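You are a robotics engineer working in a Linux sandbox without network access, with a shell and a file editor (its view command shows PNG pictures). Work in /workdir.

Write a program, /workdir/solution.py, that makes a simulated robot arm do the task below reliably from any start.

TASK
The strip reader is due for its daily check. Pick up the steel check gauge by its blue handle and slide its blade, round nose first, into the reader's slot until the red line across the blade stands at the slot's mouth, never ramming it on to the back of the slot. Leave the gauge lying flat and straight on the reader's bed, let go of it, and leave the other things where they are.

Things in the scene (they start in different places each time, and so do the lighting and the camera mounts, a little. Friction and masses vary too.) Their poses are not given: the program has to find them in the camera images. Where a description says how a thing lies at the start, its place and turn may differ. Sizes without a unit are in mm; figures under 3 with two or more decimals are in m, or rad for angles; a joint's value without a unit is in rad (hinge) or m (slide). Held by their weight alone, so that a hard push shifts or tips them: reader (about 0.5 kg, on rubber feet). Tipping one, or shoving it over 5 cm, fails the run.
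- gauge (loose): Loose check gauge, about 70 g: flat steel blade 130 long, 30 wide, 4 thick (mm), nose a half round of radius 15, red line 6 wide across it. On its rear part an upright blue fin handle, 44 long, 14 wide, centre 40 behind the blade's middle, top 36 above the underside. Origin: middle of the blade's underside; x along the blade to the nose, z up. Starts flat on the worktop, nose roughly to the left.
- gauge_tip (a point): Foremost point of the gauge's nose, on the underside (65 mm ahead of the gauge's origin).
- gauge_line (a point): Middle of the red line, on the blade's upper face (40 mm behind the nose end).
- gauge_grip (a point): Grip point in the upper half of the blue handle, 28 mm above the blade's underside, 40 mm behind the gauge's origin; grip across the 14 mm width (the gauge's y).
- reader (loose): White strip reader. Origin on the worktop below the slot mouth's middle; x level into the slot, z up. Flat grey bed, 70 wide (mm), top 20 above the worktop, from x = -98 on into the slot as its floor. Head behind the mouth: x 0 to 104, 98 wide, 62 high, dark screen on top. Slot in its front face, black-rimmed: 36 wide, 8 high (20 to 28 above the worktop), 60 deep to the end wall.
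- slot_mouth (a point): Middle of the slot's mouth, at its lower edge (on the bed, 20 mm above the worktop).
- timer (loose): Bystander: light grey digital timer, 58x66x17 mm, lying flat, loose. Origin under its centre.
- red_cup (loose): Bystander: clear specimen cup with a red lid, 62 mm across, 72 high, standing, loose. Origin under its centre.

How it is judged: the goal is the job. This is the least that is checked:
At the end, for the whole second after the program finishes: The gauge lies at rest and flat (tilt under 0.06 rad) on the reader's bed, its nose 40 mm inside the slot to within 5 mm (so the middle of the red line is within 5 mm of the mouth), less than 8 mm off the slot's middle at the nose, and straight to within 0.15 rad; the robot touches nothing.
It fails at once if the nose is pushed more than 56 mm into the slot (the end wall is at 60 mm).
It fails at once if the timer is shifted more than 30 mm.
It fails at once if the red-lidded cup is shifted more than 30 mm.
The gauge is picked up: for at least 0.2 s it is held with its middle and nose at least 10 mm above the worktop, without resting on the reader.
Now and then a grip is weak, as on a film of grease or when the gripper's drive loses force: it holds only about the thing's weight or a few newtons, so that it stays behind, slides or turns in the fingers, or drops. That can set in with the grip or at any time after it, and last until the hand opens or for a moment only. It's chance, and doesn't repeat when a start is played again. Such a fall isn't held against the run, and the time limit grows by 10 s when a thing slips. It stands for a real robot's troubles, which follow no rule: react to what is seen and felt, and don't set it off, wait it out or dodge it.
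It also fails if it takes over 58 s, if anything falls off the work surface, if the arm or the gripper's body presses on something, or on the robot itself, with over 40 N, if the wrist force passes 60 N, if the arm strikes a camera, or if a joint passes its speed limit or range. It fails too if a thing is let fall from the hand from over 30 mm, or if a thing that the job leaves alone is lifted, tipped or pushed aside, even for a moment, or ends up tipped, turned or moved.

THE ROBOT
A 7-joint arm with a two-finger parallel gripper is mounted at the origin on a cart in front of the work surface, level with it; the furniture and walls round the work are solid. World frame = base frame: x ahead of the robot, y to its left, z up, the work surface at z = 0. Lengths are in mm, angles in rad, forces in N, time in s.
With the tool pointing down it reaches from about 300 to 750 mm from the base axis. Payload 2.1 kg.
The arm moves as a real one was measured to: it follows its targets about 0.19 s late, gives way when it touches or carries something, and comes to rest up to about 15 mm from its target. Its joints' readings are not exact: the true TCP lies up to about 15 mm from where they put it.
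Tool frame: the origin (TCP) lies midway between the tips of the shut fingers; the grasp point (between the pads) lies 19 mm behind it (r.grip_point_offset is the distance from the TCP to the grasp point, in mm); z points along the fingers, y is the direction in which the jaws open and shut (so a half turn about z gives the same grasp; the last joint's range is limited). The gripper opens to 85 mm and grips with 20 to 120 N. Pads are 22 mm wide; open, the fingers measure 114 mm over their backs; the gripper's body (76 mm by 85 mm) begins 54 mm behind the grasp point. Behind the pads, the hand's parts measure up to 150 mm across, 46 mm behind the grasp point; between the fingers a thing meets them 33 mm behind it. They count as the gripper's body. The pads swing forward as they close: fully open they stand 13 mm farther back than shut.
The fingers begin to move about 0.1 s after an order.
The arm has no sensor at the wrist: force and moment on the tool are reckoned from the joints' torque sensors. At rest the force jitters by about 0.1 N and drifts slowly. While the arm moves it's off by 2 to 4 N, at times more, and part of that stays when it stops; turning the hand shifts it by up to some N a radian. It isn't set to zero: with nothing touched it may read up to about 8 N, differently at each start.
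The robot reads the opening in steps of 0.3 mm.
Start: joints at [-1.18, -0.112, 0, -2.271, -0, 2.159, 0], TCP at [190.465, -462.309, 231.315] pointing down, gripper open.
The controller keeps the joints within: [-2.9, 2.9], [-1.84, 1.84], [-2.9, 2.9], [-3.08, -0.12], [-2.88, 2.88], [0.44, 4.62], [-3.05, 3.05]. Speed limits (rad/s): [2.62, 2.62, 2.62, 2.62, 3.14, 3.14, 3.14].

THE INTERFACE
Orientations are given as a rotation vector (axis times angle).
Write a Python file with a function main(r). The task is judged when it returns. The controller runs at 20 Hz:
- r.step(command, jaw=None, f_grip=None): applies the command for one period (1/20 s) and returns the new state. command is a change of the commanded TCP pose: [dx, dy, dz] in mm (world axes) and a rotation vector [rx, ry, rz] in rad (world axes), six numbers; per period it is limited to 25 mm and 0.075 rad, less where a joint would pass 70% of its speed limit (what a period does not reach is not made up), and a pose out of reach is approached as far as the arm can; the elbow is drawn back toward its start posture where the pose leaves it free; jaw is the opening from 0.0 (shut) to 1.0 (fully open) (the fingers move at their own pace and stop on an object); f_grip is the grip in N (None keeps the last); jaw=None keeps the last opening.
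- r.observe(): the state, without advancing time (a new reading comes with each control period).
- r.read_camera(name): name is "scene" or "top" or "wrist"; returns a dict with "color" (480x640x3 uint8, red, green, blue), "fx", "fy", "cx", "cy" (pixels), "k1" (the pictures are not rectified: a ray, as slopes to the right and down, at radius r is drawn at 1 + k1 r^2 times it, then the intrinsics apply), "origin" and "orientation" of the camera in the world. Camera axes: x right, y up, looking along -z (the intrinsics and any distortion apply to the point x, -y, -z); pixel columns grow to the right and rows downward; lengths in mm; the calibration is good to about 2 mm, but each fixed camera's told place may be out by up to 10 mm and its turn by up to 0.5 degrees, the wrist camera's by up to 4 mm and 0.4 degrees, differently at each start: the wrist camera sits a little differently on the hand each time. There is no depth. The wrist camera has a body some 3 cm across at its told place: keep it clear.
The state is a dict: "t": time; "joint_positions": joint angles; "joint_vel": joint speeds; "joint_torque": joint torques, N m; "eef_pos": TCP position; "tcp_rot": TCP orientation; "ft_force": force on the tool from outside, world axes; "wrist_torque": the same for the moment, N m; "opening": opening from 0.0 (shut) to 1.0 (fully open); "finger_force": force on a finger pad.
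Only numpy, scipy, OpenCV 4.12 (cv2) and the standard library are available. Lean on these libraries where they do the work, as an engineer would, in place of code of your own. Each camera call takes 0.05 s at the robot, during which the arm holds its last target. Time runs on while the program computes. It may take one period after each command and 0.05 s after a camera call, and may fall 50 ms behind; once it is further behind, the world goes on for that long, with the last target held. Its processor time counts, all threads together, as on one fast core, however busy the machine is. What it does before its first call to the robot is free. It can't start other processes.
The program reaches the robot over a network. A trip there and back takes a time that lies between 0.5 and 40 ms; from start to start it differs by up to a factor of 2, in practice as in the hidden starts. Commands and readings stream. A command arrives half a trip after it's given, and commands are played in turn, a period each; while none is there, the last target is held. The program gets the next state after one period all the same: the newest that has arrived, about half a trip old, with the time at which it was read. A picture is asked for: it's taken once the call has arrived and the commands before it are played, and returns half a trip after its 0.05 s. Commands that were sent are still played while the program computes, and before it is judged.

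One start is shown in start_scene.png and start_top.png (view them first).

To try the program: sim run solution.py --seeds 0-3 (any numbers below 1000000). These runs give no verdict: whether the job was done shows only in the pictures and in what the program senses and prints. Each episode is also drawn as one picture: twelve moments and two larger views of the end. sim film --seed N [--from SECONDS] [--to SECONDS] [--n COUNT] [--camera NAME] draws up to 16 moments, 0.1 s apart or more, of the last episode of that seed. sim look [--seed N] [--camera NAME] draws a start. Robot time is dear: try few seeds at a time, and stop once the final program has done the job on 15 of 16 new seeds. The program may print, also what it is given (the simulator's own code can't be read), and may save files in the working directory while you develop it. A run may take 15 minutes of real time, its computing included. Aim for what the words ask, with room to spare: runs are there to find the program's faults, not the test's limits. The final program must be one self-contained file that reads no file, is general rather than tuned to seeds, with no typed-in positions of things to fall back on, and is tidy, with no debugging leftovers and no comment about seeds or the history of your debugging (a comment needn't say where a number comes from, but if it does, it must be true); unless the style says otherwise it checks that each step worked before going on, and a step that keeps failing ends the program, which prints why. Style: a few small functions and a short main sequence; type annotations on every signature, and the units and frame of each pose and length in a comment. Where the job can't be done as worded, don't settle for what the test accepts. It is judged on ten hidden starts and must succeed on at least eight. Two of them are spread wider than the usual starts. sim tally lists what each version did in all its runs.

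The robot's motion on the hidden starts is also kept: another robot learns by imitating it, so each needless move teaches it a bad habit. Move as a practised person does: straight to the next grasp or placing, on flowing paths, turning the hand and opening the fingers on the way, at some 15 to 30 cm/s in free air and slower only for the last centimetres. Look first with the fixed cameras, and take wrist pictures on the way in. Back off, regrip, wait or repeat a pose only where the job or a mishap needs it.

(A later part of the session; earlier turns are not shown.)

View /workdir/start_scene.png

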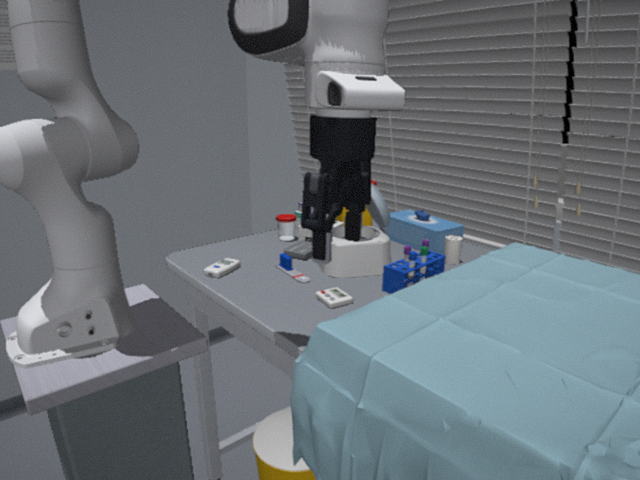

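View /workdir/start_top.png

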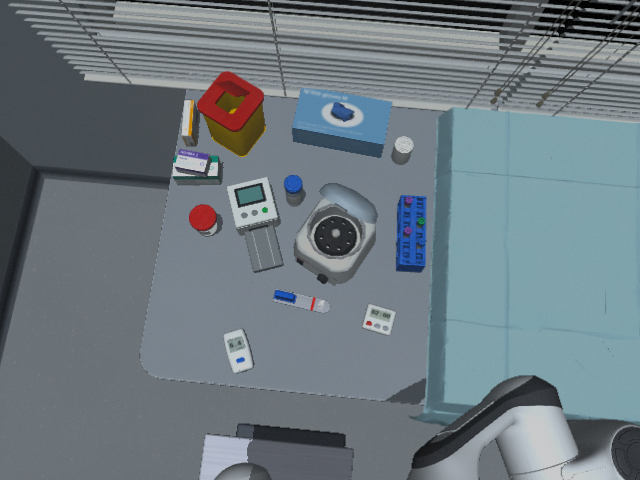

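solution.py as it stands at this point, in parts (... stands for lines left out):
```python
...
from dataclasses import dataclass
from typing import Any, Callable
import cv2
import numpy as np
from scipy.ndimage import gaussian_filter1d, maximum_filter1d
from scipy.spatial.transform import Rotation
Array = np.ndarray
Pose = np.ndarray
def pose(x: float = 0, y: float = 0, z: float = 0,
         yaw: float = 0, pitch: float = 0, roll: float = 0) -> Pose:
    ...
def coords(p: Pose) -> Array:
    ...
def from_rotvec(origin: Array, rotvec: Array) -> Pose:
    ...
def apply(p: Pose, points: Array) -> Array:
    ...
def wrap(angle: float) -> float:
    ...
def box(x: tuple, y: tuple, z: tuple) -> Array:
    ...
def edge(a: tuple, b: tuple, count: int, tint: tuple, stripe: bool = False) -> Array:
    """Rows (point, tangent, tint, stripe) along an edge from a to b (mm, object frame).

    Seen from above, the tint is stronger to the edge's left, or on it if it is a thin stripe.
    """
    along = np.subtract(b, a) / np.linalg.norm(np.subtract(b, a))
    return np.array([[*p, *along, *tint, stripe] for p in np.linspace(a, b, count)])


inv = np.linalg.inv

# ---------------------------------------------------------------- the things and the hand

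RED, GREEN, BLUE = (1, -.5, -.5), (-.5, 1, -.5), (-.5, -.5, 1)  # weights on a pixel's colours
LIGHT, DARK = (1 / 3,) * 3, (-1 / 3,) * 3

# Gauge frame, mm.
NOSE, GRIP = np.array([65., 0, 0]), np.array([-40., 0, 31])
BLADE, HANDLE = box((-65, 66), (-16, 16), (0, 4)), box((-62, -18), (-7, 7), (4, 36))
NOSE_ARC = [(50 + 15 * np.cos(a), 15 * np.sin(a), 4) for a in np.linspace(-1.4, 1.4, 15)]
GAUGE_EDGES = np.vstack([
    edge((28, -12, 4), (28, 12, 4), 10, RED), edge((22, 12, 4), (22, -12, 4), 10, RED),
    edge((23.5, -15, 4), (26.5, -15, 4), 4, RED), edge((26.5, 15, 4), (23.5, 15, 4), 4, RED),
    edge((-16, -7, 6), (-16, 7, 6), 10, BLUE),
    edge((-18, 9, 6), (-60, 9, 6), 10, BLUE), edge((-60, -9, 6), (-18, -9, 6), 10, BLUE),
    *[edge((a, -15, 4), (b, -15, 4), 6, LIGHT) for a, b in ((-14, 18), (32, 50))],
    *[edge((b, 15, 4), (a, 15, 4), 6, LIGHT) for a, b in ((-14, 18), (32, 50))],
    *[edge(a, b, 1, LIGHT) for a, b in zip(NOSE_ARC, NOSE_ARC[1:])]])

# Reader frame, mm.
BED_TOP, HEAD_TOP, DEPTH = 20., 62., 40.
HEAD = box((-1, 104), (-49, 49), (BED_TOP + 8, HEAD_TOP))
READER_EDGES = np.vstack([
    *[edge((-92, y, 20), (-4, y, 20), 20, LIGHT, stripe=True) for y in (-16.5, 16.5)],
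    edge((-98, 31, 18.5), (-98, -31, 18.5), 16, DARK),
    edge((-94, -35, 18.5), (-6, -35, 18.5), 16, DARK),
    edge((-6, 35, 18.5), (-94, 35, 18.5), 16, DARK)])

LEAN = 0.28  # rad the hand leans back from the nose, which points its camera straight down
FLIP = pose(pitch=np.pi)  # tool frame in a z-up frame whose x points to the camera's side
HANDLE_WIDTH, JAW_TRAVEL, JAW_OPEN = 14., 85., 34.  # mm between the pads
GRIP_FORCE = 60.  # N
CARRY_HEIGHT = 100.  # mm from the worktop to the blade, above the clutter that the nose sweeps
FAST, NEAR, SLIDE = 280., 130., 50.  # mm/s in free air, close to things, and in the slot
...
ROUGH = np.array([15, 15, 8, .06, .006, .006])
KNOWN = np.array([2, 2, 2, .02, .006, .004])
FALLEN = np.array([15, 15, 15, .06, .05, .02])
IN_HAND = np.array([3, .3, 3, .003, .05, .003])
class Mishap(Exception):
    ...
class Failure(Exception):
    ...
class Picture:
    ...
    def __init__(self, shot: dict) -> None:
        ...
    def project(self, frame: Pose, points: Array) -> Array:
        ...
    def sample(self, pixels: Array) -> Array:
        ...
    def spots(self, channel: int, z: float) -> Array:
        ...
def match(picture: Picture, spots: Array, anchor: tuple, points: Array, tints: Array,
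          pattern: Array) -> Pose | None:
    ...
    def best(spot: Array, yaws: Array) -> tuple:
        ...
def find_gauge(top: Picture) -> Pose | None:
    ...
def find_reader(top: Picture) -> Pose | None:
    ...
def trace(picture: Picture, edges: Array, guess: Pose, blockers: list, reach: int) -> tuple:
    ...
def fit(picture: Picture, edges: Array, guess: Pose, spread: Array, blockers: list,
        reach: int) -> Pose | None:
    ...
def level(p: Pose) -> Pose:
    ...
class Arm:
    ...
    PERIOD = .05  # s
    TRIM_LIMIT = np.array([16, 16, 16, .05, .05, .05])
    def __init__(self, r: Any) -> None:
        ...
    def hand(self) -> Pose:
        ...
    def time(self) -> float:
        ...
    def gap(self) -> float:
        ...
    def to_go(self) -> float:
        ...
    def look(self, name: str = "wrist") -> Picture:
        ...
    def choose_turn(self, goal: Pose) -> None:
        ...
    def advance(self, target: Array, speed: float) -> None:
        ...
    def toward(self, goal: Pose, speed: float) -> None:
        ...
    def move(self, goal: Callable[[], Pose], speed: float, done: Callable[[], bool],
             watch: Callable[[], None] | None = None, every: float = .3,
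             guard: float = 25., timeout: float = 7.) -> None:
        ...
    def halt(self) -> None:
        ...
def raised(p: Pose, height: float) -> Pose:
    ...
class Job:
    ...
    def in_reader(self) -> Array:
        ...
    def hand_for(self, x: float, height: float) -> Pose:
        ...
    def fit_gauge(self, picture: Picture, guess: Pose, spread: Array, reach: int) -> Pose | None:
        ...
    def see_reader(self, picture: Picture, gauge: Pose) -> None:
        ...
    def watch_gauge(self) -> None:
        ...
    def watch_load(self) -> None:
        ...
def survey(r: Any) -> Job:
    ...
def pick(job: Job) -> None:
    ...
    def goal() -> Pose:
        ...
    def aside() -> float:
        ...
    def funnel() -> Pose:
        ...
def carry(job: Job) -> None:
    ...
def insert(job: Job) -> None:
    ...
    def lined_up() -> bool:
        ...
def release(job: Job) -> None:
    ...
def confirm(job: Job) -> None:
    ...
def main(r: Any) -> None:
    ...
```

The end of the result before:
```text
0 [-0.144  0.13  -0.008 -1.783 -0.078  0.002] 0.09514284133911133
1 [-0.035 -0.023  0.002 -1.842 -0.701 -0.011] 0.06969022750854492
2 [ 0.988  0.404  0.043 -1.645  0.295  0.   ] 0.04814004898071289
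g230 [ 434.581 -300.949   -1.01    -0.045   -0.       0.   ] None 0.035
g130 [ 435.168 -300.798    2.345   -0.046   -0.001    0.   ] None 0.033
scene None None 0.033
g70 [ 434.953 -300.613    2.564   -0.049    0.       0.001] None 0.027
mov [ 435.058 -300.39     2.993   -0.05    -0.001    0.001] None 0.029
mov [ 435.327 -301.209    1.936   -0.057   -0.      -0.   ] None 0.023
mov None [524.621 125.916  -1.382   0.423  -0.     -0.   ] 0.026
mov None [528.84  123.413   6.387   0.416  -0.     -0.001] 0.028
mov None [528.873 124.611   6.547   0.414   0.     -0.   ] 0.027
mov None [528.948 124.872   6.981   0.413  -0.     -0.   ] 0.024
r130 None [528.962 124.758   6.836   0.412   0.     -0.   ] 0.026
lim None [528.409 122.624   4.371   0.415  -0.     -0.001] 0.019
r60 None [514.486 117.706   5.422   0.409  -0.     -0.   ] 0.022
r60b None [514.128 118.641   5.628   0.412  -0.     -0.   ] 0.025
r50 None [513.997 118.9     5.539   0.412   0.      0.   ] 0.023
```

```bash
cd /workdir; sed -i 's/(-16.5, 16.5)/(-16.8, 16.8)/' solution.py
cat > run.sh <<'E'
#!/bin/bash
# usage: run.sh seeds [extra file]
cat solution.py rec.py $2 > dev.py; sim run dev.py --seeds $1 | tee last.txt
python3 - <<'P'
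import re,os
for m in re.finditer(r'seed (\d+): .*?log (\S+)',open('last.txt').read(),re.S): os.replace(f'logs/{m[2]}.pkl',f'logs/s{m[1]}.pkl')
P
E
chmod +x run.sh
cat > show.py <<'E'
import pickle,sys
from solution import *
np.set_printoptions(precision=2,suppress=True,linewidth=220)
L=pickle.load(open(f'logs/s{sys.argv[1]}.pkl','rb'));k=int(sys.argv[2]) if len(sys.argv)>2 else 3
def c6(p):
    c=coords(p);c[3:]*=100;return c
for e in L['steps'][::k] if k else []:
    s=e['s'];h=coords(from_rotvec(s['eef_pos'],s['tcp_rot'])@FLIP);rel=e['rel'].copy();rel[3:]*=100
    print('%.2f'%s['t'],e['ph'],h,'trim',e['trim'][:3].round(1),'rel',rel.round(1),'F',s['ft_force'].round(1),'%.1f %.0f'%(s['opening']*85,s['finger_force']),s['joint_positions'][[2,6]])
for f in L['fits']:
    n,s,c=L['pics'][f['pic']];p=Picture(c)
    print(f['pic'],'%.2f'%s['t'],f['kind'],f['reach'],None if f['out'] is None else (c6(f['out']),c6(inv(f['guess'])@f['out'])),'%.3f'%f['cpu'])
I=[]
for i,(n,s,c) in enumerate(L['pics']):
    if n!='wrist':continue
    im=c['color'][...,::-1].copy();p=Picture(c)
    for f in L['fits']:
        if f['pic']==i:
            T=f['guess'] if f['out'] is None else f['out']
            for u in p.project(T,(GAUGE_EDGES if f['kind']=='g' else READER_EDGES)[:,:3]): cv2.circle(im,tuple(int(v) for v in u.round()),1,(0,0,255) if f['out'] is None else (0,200,0) if f['kind']=='g' else (0,220,255),-1)
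    im=im[:330,130:530].copy();cv2.putText(im,'%d %.1f'%(i,s['t']),(3,15),0,.5,(0,255,255));I.append(im)
I=I[-30:]
I+=[0*I[0]]*(-len(I)%5)
cv2.imwrite('m.png',np.vstack([np.hstack(I[k:k+5]) for k in range(0,len(I),5)]))
E
./run.sh 0; python3 show.py 0
```

View /workdir/m.png

```text
seed 0: ran (13.9 s)
  peaks (forces smoothed over 0.04 s; joint_speed as a share of its limit): {'wrist_N': 4.98, 'joint_speed': 0.33}
  printed:
        arm.move(lambda: job.hand_for(DEPTH, -.5), SLIDE,
        ~~~~~~~~^^^^^^^^^^^^^^^^^^^^^^^^^^^^^^^^^^^^^^^^^
                 lambda: abs(job.in_reader()[0] - DEPTH) < 1 and job.in_reader()[2] < BED_TOP + .7,
                 ^^^^^^^^^^^^^^^^^^^^^^^^^^^^^^^^^^^^^^^^^^^^^^^^^^^^^^^^^^^^^^^^^^^^^^^^^^^^^^^^^^
                 job.watch_load, guard=10.)
                 ^^^^^^^^^^^^^^^^^^^^^^^^^^
      File "/workdir/dev.py", line 380, in move
        watch()
        ~~~~~^^
      File "/workdir/dev.py", line 447, in watch_load
        raise Mishap("the gauge slipped in the fingers")
    program.Mishap: the gauge slipped in the fingers
    
    log 2228_-587
seed 0 drawn, picture: /workdir/pics/film_3_0.png
1 run
0.11 ('pick', 481) [ 190.83 -462.72  232.21    1.96    0.      0.  ] trim [0. 0. 0.] rel [  38.3 -188.8    0.    88.     0.     0. ] F [ 1.5  1.2 -1.9] 85.0 0 [0. 0.]
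0.26 ('pick', 481) [ 193.17 -460.23  230.53    1.94   -0.      0.  ] trim [ 0.7  0.8 -0.7] rel [  38.3 -188.8    0.    88.     0.     0. ] F [-0.2 -0.2 -1.2] 74.0 0 [0.01 0.03]
0.41 ('pick', 481) [ 207.85 -437.35  220.1     1.86   -0.07    0.  ] trim [ 2.5  2.5 -1.6] rel [  38.3 -188.8    0.    88.     0.     0. ] F [ 0.4 -1.  -1.4] 52.7 0 [0.03 0.14]
0.56 ('pick', 481) [ 233.54 -401.17  211.56    1.78   -0.15    0.  ] trim [ 2.7  2.  -0.6] rel [  38.3 -188.8    0.    88.     0.     0. ] F [ 1.7  0.3 -2.5] 34.1 0 [0.07 0.27]
0.71 ('pick', 481) [ 256.49 -368.03  210.08    1.7    -0.22    0.  ] trim [ 0.1 -0.2  1.2] rel [  38.3 -188.8    0.    88.     0.     0. ] F [ 2.2  0.6 -1.9] 34.1 0 [0.09 0.38]
0.86 ('pick', 481) [ 275.58 -341.37  210.73    1.61   -0.25    0.  ] trim [-3.3 -0.8  2.6] rel [  38.3 -188.8    0.    88.     0.     0. ] F [ 3.7 -1.8 -0.4] 34.1 0 [0.11 0.49]
1.01 ('pick', 481) [ 292.5  -305.05  211.96    1.52   -0.28    0.  ] trim [-6.2  1.4  3.5] rel [  38.3 -188.8    0.    88.     0.     0. ] F [ 4.  -1.1 -1.7] 34.1 0 [0.13 0.6 ]
1.16 ('pick', 481) [ 310.38 -259.92  215.15    1.43   -0.29    0.02] trim [-8.1  2.3  3.6] rel [  38.3 -188.8    0.    88.     0.     0. ] F [ 3.9 -1.3 -0.9] 34.1 0 [0.17 0.73]
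1.31 ('pick', 481) [ 329.88 -219.08  216.8     1.35   -0.28    0.01] trim [-9.7  0.7  2.5] rel [  38.3 -188.8    0.    88.     0.     0. ] F [ 3.7 -0.9  0.2] 34.1 0 [0.21 0.87]
1.46 ('pick', 481) [ 347.52 -182.78  214.64    1.26   -0.27    0.  ] trim [-11.1  -1.7   1. ] rel [  38.3 -188.8    0.    88.     0.     0. ] F [ 5.4 -1.4 -0.6] 34.1 0 [0.25 1.01]
1.61 ('pick', 481) [ 365.75 -148.51  202.38    1.17   -0.27   -0.01] trim [-11.6  -3.5  -0.9] rel [  38.3 -188.8    0.    88.     0.     0. ] F [ 5.3 -1.7 -0.4] 34.1 0 [0.3  1.14]
1.76 ('pick', 481) [ 382.94 -112.12  178.33    1.08   -0.27   -0.02] trim [-11.7  -4.4  -2. ] rel [  38.3 -188.8    0.    88.     0.     0. ] F [ 5.9 -1.9 -2.1] 34.1 0 [0.35 1.27]
1.91 ('pick', 483) [399.03 -75.34 152.34   0.99  -0.27  -0.02] trim [-10.6  -5.3  -1.8] rel [  38.3 -188.8    0.    88.     0.     0. ] F [ 6.1 -2.6 -1.7] 34.1 0 [0.41 1.4 ]
2.12 ('pick', 483) [415.92 -38.14 123.87   0.91  -0.27  -0.01] trim [-8.7 -7.3 -0.9] rel [  36.7 -187.5    0.1   91.    -0.1   -0. ] F [ 5.3 -1.9 -1.8] 34.1 0 [0.46 1.53]
2.33 ('pick', 483) [425.42 -30.25  98.72   0.88  -0.27  -0.01] trim [-5.6 -8.  -1.1] rel [  36.8 -187.3    1.1   91.2   -0.2   -0. ] F [ 5.1 -2.4 -1. ] 34.1 0 [0.47 1.56]
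2.54 ('pick', 483) [432.9  -26.29  72.25   0.85  -0.28   0.  ] trim [-2.3 -6.  -1.8] rel [  36.6 -187.1    1.7   91.3   -0.3   -0. ] F [ 5.8 -3.6 -1.4] 34.1 0 [0.45 1.56]
2.69 ('pick', 483) [435.59 -21.58  59.28   0.85  -0.28   0.02] trim [-0.1 -4.3 -0.8] rel [  36.6 -187.1    1.7   91.3   -0.3   -0. ] F [ 6.4 -3.5 -1.6] 34.1 0 [0.44 1.55]
2.91 ('pick', 483) [439.67 -19.76  51.13   0.86  -0.29   0.01] trim [ 1.2 -3.6 -0.3] rel [  36.6 -187.2    2.2   91.2   -0.4   -0. ] F [ 6.6 -3.9 -0.1] 34.1 0 [0.43 1.52]
3.12 ('pick', 483) [438.72 -19.57  32.27   0.86  -0.29  -0.  ] trim [ 1.7 -3.  -1.8] rel [  36.4 -187.1    2.4   91.3   -0.6   -0. ] F [ 7.5 -3.2 -1.8] 34.1 0 [0.43 1.45]
3.33 ('pick', 483) [438.3  -18.52  17.63   0.86  -0.29   0.01] trim [ 2.8 -2.5 -1.9] rel [  36.6 -187.1    2.9   91.2   -0.7    0. ] F [ 6.3 -3.3 -0.7] 34.1 0 [0.42 1.42]
3.48 ('pick', 486) [441.22 -18.29  15.84   0.86  -0.29   0.01] trim [ 3.6 -2.4 -0.8] rel [  36.6 -187.1    2.9   91.2   -0.7    0. ] F [ 5.2 -3.2 -0.4] 34.1 0 [0.42 1.42]
3.63 ('pick', 486) [443.08 -18.12  16.64   0.86  -0.29   0.01] trim [ 3.3 -2.3 -0.3] rel [  36.6 -187.1    2.9   91.2   -0.7    0. ] F [ 4.9 -3.3 -0.6] 14.6 2 [0.42 1.41]
3.84 ('carry', 500) [444.4  -17.47  17.43   0.86  -0.29   0.  ] trim [ 2.4 -2.3 -0.4] rel [  39.2 -186.9    3.8   92.7   -0.9   -0. ] F [ 4.8 -3.  -2.2] 12.8 59 [0.42 1.41]
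3.99 ('carry', 500) [445.45 -19.73  19.12   0.86  -0.29  -0.  ] trim [ 1.5 -2.4  0.8] rel [  39.3 -187.7    3.8   92.6   -0.8   -0.2] F [ 4.3 -2.1 -3. ] 12.8 59 [0.4  1.41]
4.20 ('carry', 503) [452.74 -21.26  46.71   0.87  -0.3   -0.  ] trim [-0.3 -1.4  5.4] rel [  45.5 -190.4   23.5   93.    -1.    -0.5] F [ 5.7 -2.3 -4.1] 12.8 59 [0.36 1.49]
4.35 ('carry', 503) [455.18 -15.28  84.96   0.9   -0.3    0.01] trim [-4.1 -0.2  9.1] rel [  48.  -185.5   58.6   94.9   -1.7    0.4] F [ 5.8 -4.3 -4.1] 12.8 59 [0.33 1.56]
4.50 ('carry', 503) [448.77  -2.98 115.6    1.02  -0.3   -0.01] trim [-8.5 -0.1  7. ] rel [  37.1 -170.    94.9  103.9   -1.6   -0.3] F [ 6.6 -3.   0. ] 12.8 59 [0.31 1.53]
4.72 ('carry', 503) [432.56  10.74 120.1    1.25  -0.28  -0.02] trim [-9.5 -1.8  1.8] rel [   0.2 -145.7  106.9  126.1    0.2   -1.8] F [ 5.  -1.1 -0.8] 12.8 59 [0.28 1.38]
4.87 ('carry', 503) [422.18  17.51 114.75   1.42  -0.27  -0.01] trim [-7.2 -2.7 -0.6] rel [ -26.2 -136.2  100.5  142.2    1.3   -1.5] F [ 3.3 -1.4 -2.2] 12.8 59 [0.26 1.24]
5.02 ('carry', 503) [419.51  26.97 113.47   1.63  -0.27  -0.  ] trim [-3.  -2.6 -0.8] rel [ -52.5 -126.9   97.2  162.4    1.5   -0.7] F [ 1.7 -0.1 -2.9] 12.8 59 [0.24 1.1 ]
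5.23 ('carry', 503) [425.25  42.14 115.82   1.89  -0.28  -0.  ] trim [-0.6 -2.9 -0.9] rel [ -75.6 -115.8  100.4  190.1    0.7   -0.4] F [ 1.1 -0.2 -0.7] 12.8 59 [0.24 0.94]
5.38 ('carry', 503) [422.77  51.78 114.35   2.07  -0.28  -0.  ] trim [-0.7 -3.  -1.3] rel [ -91.1 -112.9   99.8  206.8    0.6   -0.5] F [ 0.6  1.5 -1.1] 12.8 59 [0.24 0.82]
5.53 ('carry', 503) [417.84  62.   113.07   2.28  -0.28   0.  ] trim [-0.4 -3.  -1. ] rel [-113.3 -114.2   98.2  227.1    0.5   -0.1] F [-0.6 -0.2 -2.5] 12.8 59 [0.24 0.7 ]
5.75 ('carry', 503) [415.52  76.89 113.79   2.53  -0.28   0.  ] trim [ 0.1 -3.2 -0.6] rel [-136.3 -119.3   98.5  254.9    0.6    0. ] F [-1.9 -0.1 -1.6] 12.8 59 [0.24 0.55]
5.90 ('carry', 503) [412.75  85.84 113.85   2.72  -0.28   0.  ] trim [ 0.  -3.3 -0.3] rel [-146.8 -125.    98.6  271.6    0.7    0. ] F [-3.4 -1.  -1.8] 12.8 59 [0.25 0.44]
6.05 ('carry', 503) [409.29  96.92 113.72   2.92  -0.28   0.  ] trim [-0.1 -3.   0. ] rel [-157.3 -133.8   98.5  291.8    0.7    0.1] F [-5.  -0.7 -2. ] 12.8 59 [0.26 0.32]
6.26 ('carry', 503) [405.33 113.53 113.55  -3.11  -0.28   0.01] trim [-0.1 -3.5  0.3] rel [-165.1 -143.8   98.3 -309.2    0.7    0.3] F [-5.2 -2.6 -2.8] 12.8 59 [0.28 0.18]
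6.41 ('carry', 503) [402.65 122.12 113.31  -2.92  -0.28   0.01] trim [-0.3 -4.3  0.8] rel [-166.  -151.6   98.1 -292.     0.6    0.4] F [-5.5 -3.8 -1.5] 12.8 59 [0.29 0.07]
6.56 ('carry', 503) [399.73 132.05 113.32  -2.71  -0.28   0.01] trim [-0.6 -4.4  1.2] rel [-163.2 -161.8   98.1 -271.7    0.6    0.4] F [-7.1 -5.1 -2. ] 12.8 59 [ 0.3  -0.05]
6.77 ('carry', 503) [395.21 148.37 113.88  -2.46  -0.29   0.  ] trim [-0.9 -5.   1.6] rel [-154.5 -168.6   99.1 -244.4   -0.     0.4] F [-7.3 -6.  -2.4] 12.8 59 [ 0.31 -0.2 ]
6.92 ('carry', 503) [392.92 157.52 114.44  -2.27  -0.3   -0.  ] trim [-1.2 -5.8  1.8] rel [-145.8 -171.3  100.5 -227.3   -0.8    0. ] F [-6.8 -6.7 -0.9] 12.8 59 [ 0.32 -0.31]
7.07 ('carry', 503) [390.11 167.64 113.54  -2.07  -0.3   -0.01] trim [-1.8 -6.2  1.9] rel [-133.  -173.6  101.5 -207.3   -2.    -0.8] F [-6.5 -8.6 -1.8] 12.8 59 [ 0.33 -0.44]
7.28 ('carry', 503) [384.5  182.62 111.36  -1.81  -0.3   -0.01] trim [-2.3 -7.   2.7] rel [-113.8 -167.9   98.5 -180.2   -1.6   -1.4] F [-3.6 -9.6 -2.3] 12.8 59 [ 0.33 -0.6 ]
7.42 ('carry', 503) [382.39 192.42 111.93  -1.63  -0.29  -0.01] trim [-2.5 -7.6  3.9] rel [-100.4 -161.4   98.  -163.    -0.9   -1.4] F [ -3.6 -11.5  -2.7] 12.8 59 [ 0.34 -0.72]
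7.64 ('carry', 504) [376.7  206.62 113.43  -1.35  -0.28  -0.  ] trim [-3.  -8.3  4.6] rel [ -76.1 -144.    98.  -133.6    0.4   -0.6] F [ -1.1 -10.8  -2.4] 12.8 59 [ 0.34 -0.91]
7.86 ('carry', 504) [371.28 218.57 114.62  -1.13  -0.28   0.  ] trim [-2.9 -8.7  4.9] rel [ -61.1 -124.6   99.3 -110.4    0.6    0.1] F [  0.2 -12.2  -1.5] 12.8 59 [ 0.33 -1.07]
8.07 ('carry', 504) [367.83 231.74 114.44  -0.91  -0.28   0.01] trim [-2.5 -8.6  4.8] rel [ -47.2 -100.2   99.4  -88.5    0.7    0.6] F [  1.5 -11.7  -1.8] 12.8 59 [ 0.32 -1.23]
8.28 ('carry', 506) [364.74 244.34 113.9   -0.7   -0.28   0.01] trim [-2.4 -8.3  5. ] rel [-37.5 -85.4  98.4 -69.    0.8   0.8] F [  1.1 -12.4  -1.1] 12.8 59 [ 0.31 -1.39]
8.43 ('carry', 506) [364.32 253.98 113.65  -0.54  -0.28   0.01] trim [-2.3 -7.6  4.9] rel [-30.9 -65.6  98.4 -54.4   0.6   0.9] F [  1.9 -11.7  -0.4] 12.8 59 [ 0.29 -1.52]
8.64 ('carry', 506) [364.19 258.08 103.05  -0.3   -0.3    0.02] trim [-2.8 -7.6  3. ] rel [-20.5 -33.   92.2 -29.8  -1.    1.7] F [ 3.7 -9.8  0.2] 12.8 59 [ 0.26 -1.67]
8.85 ('carry', 506) [359.9  255.12  74.85  -0.07  -0.31   0.  ] trim [-3.1 -6.3  0.1] rel [-18.1 -17.8  78.6 -12.8  -2.8   0.9] F [ 5.  -8.5 -0.9] 12.8 59 [ 0.21 -1.74]
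9.00 ('carry', 506) [355.93 251.98  53.76  -0.01  -0.29  -0.01] trim [-1.5 -3.1 -0.3] rel [-23.5  -8.8  45.    1.9  -0.7  -0.9] F [ 4.  -9.8 -1. ] 12.8 59 [ 0.18 -1.72]
9.22 ('insert', 518) [361.6  256.02  40.03  -0.01  -0.28  -0.  ] trim [0.7 0.7 0.8] rel [-23.3  -6.8  28.1   3.7   0.7  -1. ] F [  3.  -10.5   1.9] 12.8 59 [ 0.15 -1.67]
9.37 ('insert', 518) [369.06 261.73  41.23  -0.02  -0.28   0.  ] trim [1.  2.3 1.3] rel [-13.7   0.2  24.9   2.6   0.2  -0.1] F [ 5.1 -8.7 -1.5] 12.8 59 [ 0.14 -1.65]
9.58 ('insert', 518) [374.8  261.96  39.61  -0.03  -0.28   0.  ] trim [0.4 2.5 0.5] rel [-6.4  4.1 19.8  2.2 -0.3  0.4] F [ 3.7 -9.3  0.4] 12.8 59 [ 0.12 -1.65]
9.73 ('insert', 518) [376.34 261.59  39.94  -0.04  -0.29   0.  ] trim [-0.3  2.5  0.1] rel [-4.4  3.5 19.5  1.9 -0.3  0.4] F [ 4.1 -9.8 -1.6] 12.8 59 [ 0.11 -1.65]
9.95 ('insert', 518) [376.63 261.22  39.87  -0.04  -0.29   0.  ] trim [-0.7  2.4  0.2] rel [-3.8  2.4 19.   1.6 -0.1  0.4] F [ 4.5 -9.8 -0.6] 12.8 59 [ 0.1  -1.65]
10.16 ('insert', 518) [376.52 262.03  39.97  -0.05  -0.28   0.01] trim [-0.9  2.2  0.6] rel [-3.9  2.3 18.8  1.2 -0.   0.5] F [ 4.8 -9.7 -0.4] 12.8 59 [ 0.09 -1.65]
10.31 ('insert', 518) [376.48 262.39  40.01  -0.05  -0.28   0.01] trim [-0.9  1.6  1.3] rel [-4.   2.3 18.8  0.4  0.1  0.7] F [  4.7 -10.2  -0.6] 12.8 59 [ 0.08 -1.65]
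10.52 ('insert', 518) [376.45 262.71  40.01  -0.06  -0.28   0.01] trim [-0.9  0.8  2. ] rel [-4.1  2.2 18.8  0.   0.1  0.7] F [ 4.7 -9.7 -0.6] 12.8 59 [ 0.07 -1.65]
10.67 ('insert', 518) [376.48 262.81  40.07  -0.06  -0.28   0.01] trim [-0.9  0.   2.7] rel [-4.1  2.2 18.8 -0.2  0.1  0.8] F [ 4.8 -9.9 -0.5] 12.8 59 [ 0.06 -1.65]
10.88 ('insert', 519) [376.71 262.7   40.15  -0.06  -0.28   0.01] trim [-1.  -0.8  3.4] rel [-3.9  1.9 18.9 -0.3  0.1  0.8] F [ 4.4 -9.7 -0.6] 12.8 59 [ 0.05 -1.65]
11.09 ('insert', 519) [380.79 260.8   41.36  -0.06  -0.28   0.01] trim [-0.7 -1.5  4.1] rel [-3.1  1.4 18.9 -0.2  0.2  0.7] F [ 4.2 -9.4 -2. ] 12.8 59 [ 0.04 -1.68]
11.24 ('insert', 519) [387.18 259.4   43.88  -0.06  -0.29   0.01] trim [-0.2 -1.5  4.1] rel [ 4.3 -0.8 21.7 -0.2 -0.1  0.7] F [ 3.3 -9.7 -3.6] 12.8 59 [ 0.03 -1.7 ]
11.46 ('insert', 519) [395.08 257.47  43.97  -0.06  -0.29   0.  ] trim [ 0.2 -1.   3.4] rel [12.8 -2.8 22.9 -0.2 -0.1  0.4] F [ 3.2 -9.5 -3.6] 12.8 59 [ 0.02 -1.73]
11.61 ('insert', 519) [402.45 257.86  44.03  -0.06  -0.29   0.  ] trim [ 1.2 -0.2  2.8] rel [19.4 -2.3 23.  -0.2 -0.1  0.3] F [ 2.8 -8.8 -3.6] 12.8 59 [ 0.02 -1.76]
11.82 ('insert', 521) [414.46 258.75  43.7   -0.06  -0.29   0.  ] trim [1.4 0.3 2.2] rel [31.8 -0.9 22.8 -0.1 -0.3  0.2] F [ 4.8 -8.9 -2.8] 12.8 59 [ 0.01 -1.79]
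12.03 ('insert', 521) [419.7  259.33  43.27  -0.05  -0.29   0.  ] trim [0.9 0.4 1.6] rel [37.5  1.  22.2 -0.5 -0.5  0.2] F [ 5.4 -9.4 -2.6] 12.8 59 [-0.  -1.8]
12.18 ('insert', 521) [419.88 259.44  42.78  -0.05  -0.29   0.  ] trim [0.5 0.1 1.1] rel [39.5  1.6 21.6 -0.3 -0.5  0. ] F [ 5.1 -9.  -2.6] 12.8 59 [-0.01 -1.81]
12.39 ('insert', 521) [420.65 258.07  42.48  -0.05  -0.29  -0.  ] trim [ 0.3 -0.1  0.6] rel [40.1  0.7 21.  -0.1 -0.3 -0.2] F [ 4.9 -8.5 -2. ] 12.8 59 [-0.02 -1.82]
12.54 ('insert', 521) [421.04 257.34  42.31  -0.05  -0.29  -0.  ] trim [ 0.1 -0.1  0.2] rel [40.6 -0.2 20.8 -0.1 -0.3 -0.4] F [ 5.2 -8.4 -2.2] 12.8 59 [-0.02 -1.82]
1 1.97 g 50 (array([464.05,   8.18,   0.99,  86.02,  -0.08,  -0.02]), array([-4.06, -4.97,  0.99,  3.02, -0.08, -0.02])) 0.038
2 2.23 g 12 (array([464.25,   8.37,   1.93,  86.2 ,  -0.22,  -0.02]), array([ 0.28, -0.03,  0.94,  0.19, -0.13, -0.  ])) 0.024
3 2.49 g 12 (array([464.05,   8.5 ,   2.48,  86.35,  -0.32,  -0.02]), array([-0.03,  0.23,  0.55,  0.15, -0.11, -0.  ])) 0.014
4 2.76 g 12 (array([464.03,   8.42,   2.93,  86.25,  -0.45,  -0.02]), array([-0.08, -0.04,  0.44, -0.1 , -0.13,  0.  ])) 0.019
5 3.02 g 12 (array([463.91,   8.5 ,   3.02,  86.32,  -0.57,  -0.01]), array([-0.02,  0.14,  0.1 ,  0.07, -0.12,  0.01])) 0.016
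6 3.28 g 12 (array([464.04,   8.49,   3.37,  86.24,  -0.75,   0.  ]), array([ 0.08, -0.1 ,  0.34, -0.07, -0.18,  0.01])) 0.015
7 3.74 g 16 (array([467.25,   7.34,   4.23,  87.62,  -0.89,   0.01]), array([ 1.22, -3.19,  0.86,  1.37, -0.14,  0.02])) 0.020
8 4.05 g 12 (array([468.46,   5.59,   5.76,  87.74,  -1.57,  -0.59]), array([ 0.03, -0.  , -0.33,  0.03, -0.9 ,  0.01])) 0.012
9 4.57 g 12 (array([466.41,  26.89, 102.86, 104.74,  -2.12,  -0.83]), array([ 0.08,  0.  , -0.47,  0.06, -0.97,  0.01])) 0.021
10 5.08 g 12 (array([417.89,  61.59,  98.96, 165.64,   0.48,  -0.43]), array([ 0.12,  0.01, -0.49,  0.06, -0.84,  0.01])) 0.010
11 5.60 g 12 (array([395.53,  88.77,  98.74, 230.3 ,  -0.2 ,  -0.02]), array([ 0.2 ,  0.03, -0.48, -0.02, -0.72,  0.  ])) 0.009
12 6.11 g 12 (array([375.7 , 105.13,  99.5 , 295.05,   0.11,   0.21]), array([ 0.21,  0.02, -0.31, -0.03, -0.58, -0.01])) 0.015
13 6.62 g 12 (array([ 368.35,  118.57,   99.58, -268.42,    0.11,    0.45]), array([ 0.18, -0.06,  0.08,  0.03, -0.39, -0.01])) 0.008
14 7.12 g 12 (array([ 373.17,  138.08,  100.47, -204.08,   -2.17,   -1.1 ]), array([ 0.17, -0.01,  0.  ,  0.06, -0.15, -0.01])) 0.011
15 7.54 g 12 (array([ 381.54,  162.26,   98.89, -153.3 ,    0.06,   -1.02]), array([ 0.13, -0.05,  0.12,  0.05,  0.23, -0.01])) 0.013
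16 7.76 g 12 (array([ 383.42,  176.16,  100.09, -128.08,    0.46,   -0.27]), array([ 0.14, -0.13, -0.08, -0.02,  0.01,  0.  ])) 0.007
17 7.97 g 12 (array([ 385.91,  191.07,  100.63, -105.73,    0.39,    0.32]), array([ 0.16, -0.12, -0.28,  0.05, -0.19,  0.  ])) 0.017
17 7.97 r 40 None 0.015
18 8.18 g 12 (array([388.81, 208.71, 100.25, -84.01,   0.6 ,   0.66]), array([ 0.1 , -0.09, -0.16,  0.06, -0.1 ,  0.01])) 0.016
18 8.18 r 40 (array([479.71, 259.45,   1.33,  -3.66,  -0.02,   0.03]), array([-0.05, 12.87,  0.34,  1.34, -0.02,  0.03])) 0.024
19 8.49 g 12 (array([393.76, 237.16,  99.69, -50.62,   0.07,   1.24]), array([ 0.06, -0.01, -0.04,  0.13, -0.29, -0.  ])) 0.011
19 8.49 r 6 (array([479.66, 258.09,   2.09,  -3.08,   0.02,   0.05]), array([-0.  , -1.36,  0.76,  0.59,  0.02,  0.05])) 0.008
20 8.80 g 12 (array([396.58, 251.29,  78.1 , -14.81,  -2.8 ,   0.91]), array([-0.06, -0.06,  0.42,  0.07, -0.06, -0.  ])) 0.016
20 8.80 r 6 None 0.016
21 9.17 g 12 (array([391.24, 251.68,  30.42,   0.7 ,   0.76,  -0.89]), array([-0.04, -0.08,  0.32,  0.08, -0.  ,  0.  ])) 0.016
21 9.17 r 6 None 0.016
22 9.48 g 12 (array([405.48, 261.09,  28.09,  -0.91,  -0.17,   0.33]), array([-0.05, -0.09,  0.41,  0.05, -0.05, -0.  ])) 0.013
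22 9.48 r 6 (array([479.57, 255.28,   7.02,  -3.69,   0.11,  -0.12]), array([ 0.  , -2.82,  4.92, -0.61,  0.11, -0.12])) 0.012
23 9.80 g 12 (array([410.47, 259.75,  26.58,  -1.87,  -0.73,   0.27]), array([-0.02, -0.06,  0.22,  0.01, -0.5 ,  0.  ])) 0.011
23 9.80 r 6 (array([479.57, 255.25,   7.5 ,  -3.81,  -0.09,  -0.14]), array([ 0.  , -0.03,  0.49, -0.12, -0.09, -0.14])) 0.008
24 10.11 g 12 (array([410.65, 259.56,  26.53,  -2.68,  -0.71,   0.39]), array([ 0.  , -0.06,  0.25,  0.02, -0.59, -0.  ])) 0.015
24 10.11 r 6 (array([479.58, 255.31,   7.62,  -3.81,  -0.12,  -0.14]), array([ 0.  ,  0.07,  0.12, -0.  , -0.12, -0.14])) 0.012
25 10.42 g 12 (array([410.52, 260.16,  26.67,  -3.56,  -0.19,   0.61]), array([-0.  , -0.05,  0.34,  0.01, -0.21, -0.  ])) 0.016
25 10.42 r 6 (array([479.58, 255.4 ,   7.62,  -3.79,  -0.11,  -0.14]), array([ 0.  ,  0.09, -0.  ,  0.02, -0.11, -0.14])) 0.016
26 10.72 g 12 (array([410.52, 260.35,  26.72,  -3.99,  -0.3 ,   0.66]), array([-0.01, -0.05,  0.33,  0.05, -0.33, -0.  ])) 0.014
26 10.72 r 6 (array([479.58, 255.46,   7.63,  -3.84,  -0.1 ,  -0.14]), array([ 0.  ,  0.06,  0.01, -0.05, -0.1 , -0.14])) 0.008
27 11.04 g 12 (array([411.52, 259.64,  27.19,  -4.08,   0.82,   0.55]), array([-0.09, -0.05,  0.54,  0.01,  0.71, -0.  ])) 0.014
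27 11.04 r 6 (array([479.59, 255.52,   7.68,  -3.86,  -0.1 ,  -0.14]), array([ 0.  ,  0.06,  0.06, -0.02, -0.1 , -0.14])) 0.016
28 11.36 g 12 (array([423.58, 256.2 ,  31.17,  -4.05,  -0.25,   0.51]), array([-0.18, -0.05,  0.12,  0.04,  0.14,  0.  ])) 0.019
28 11.36 r 6 None 0.012
29 11.68 g 12 (array([436.89, 255.17,  30.53,  -4.01,  -0.53,   0.17]), array([-0.1 , -0.24,  0.11,  0.03, -0.3 ,  0.  ])) 0.016
29 11.68 r 6 None 0.016
30 11.98 g 12 (array([451.98, 256.59,  29.54,  -3.91,   2.43,   0.13]), array([-0.27, -0.08, -0.48, -0.  ,  2.91,  0.  ])) 0.016
30 11.98 r 6 (array([479.54, 254.35,   8.22,  -3.4 ,  -0.02,  -0.06]), array([ 0.  , -1.18,  0.54,  0.46, -0.02, -0.06])) 0.016
31 12.29 g 12 (array([452.95, 256.72,  25.85,  -3.58,  13.97,  -0.15]), array([-1.18, -0.12, -3.28,  0.01, 14.36,  0.  ])) 0.013
31 12.29 r 6 None 0.008
32 12.60 g 12 None 0.007
```

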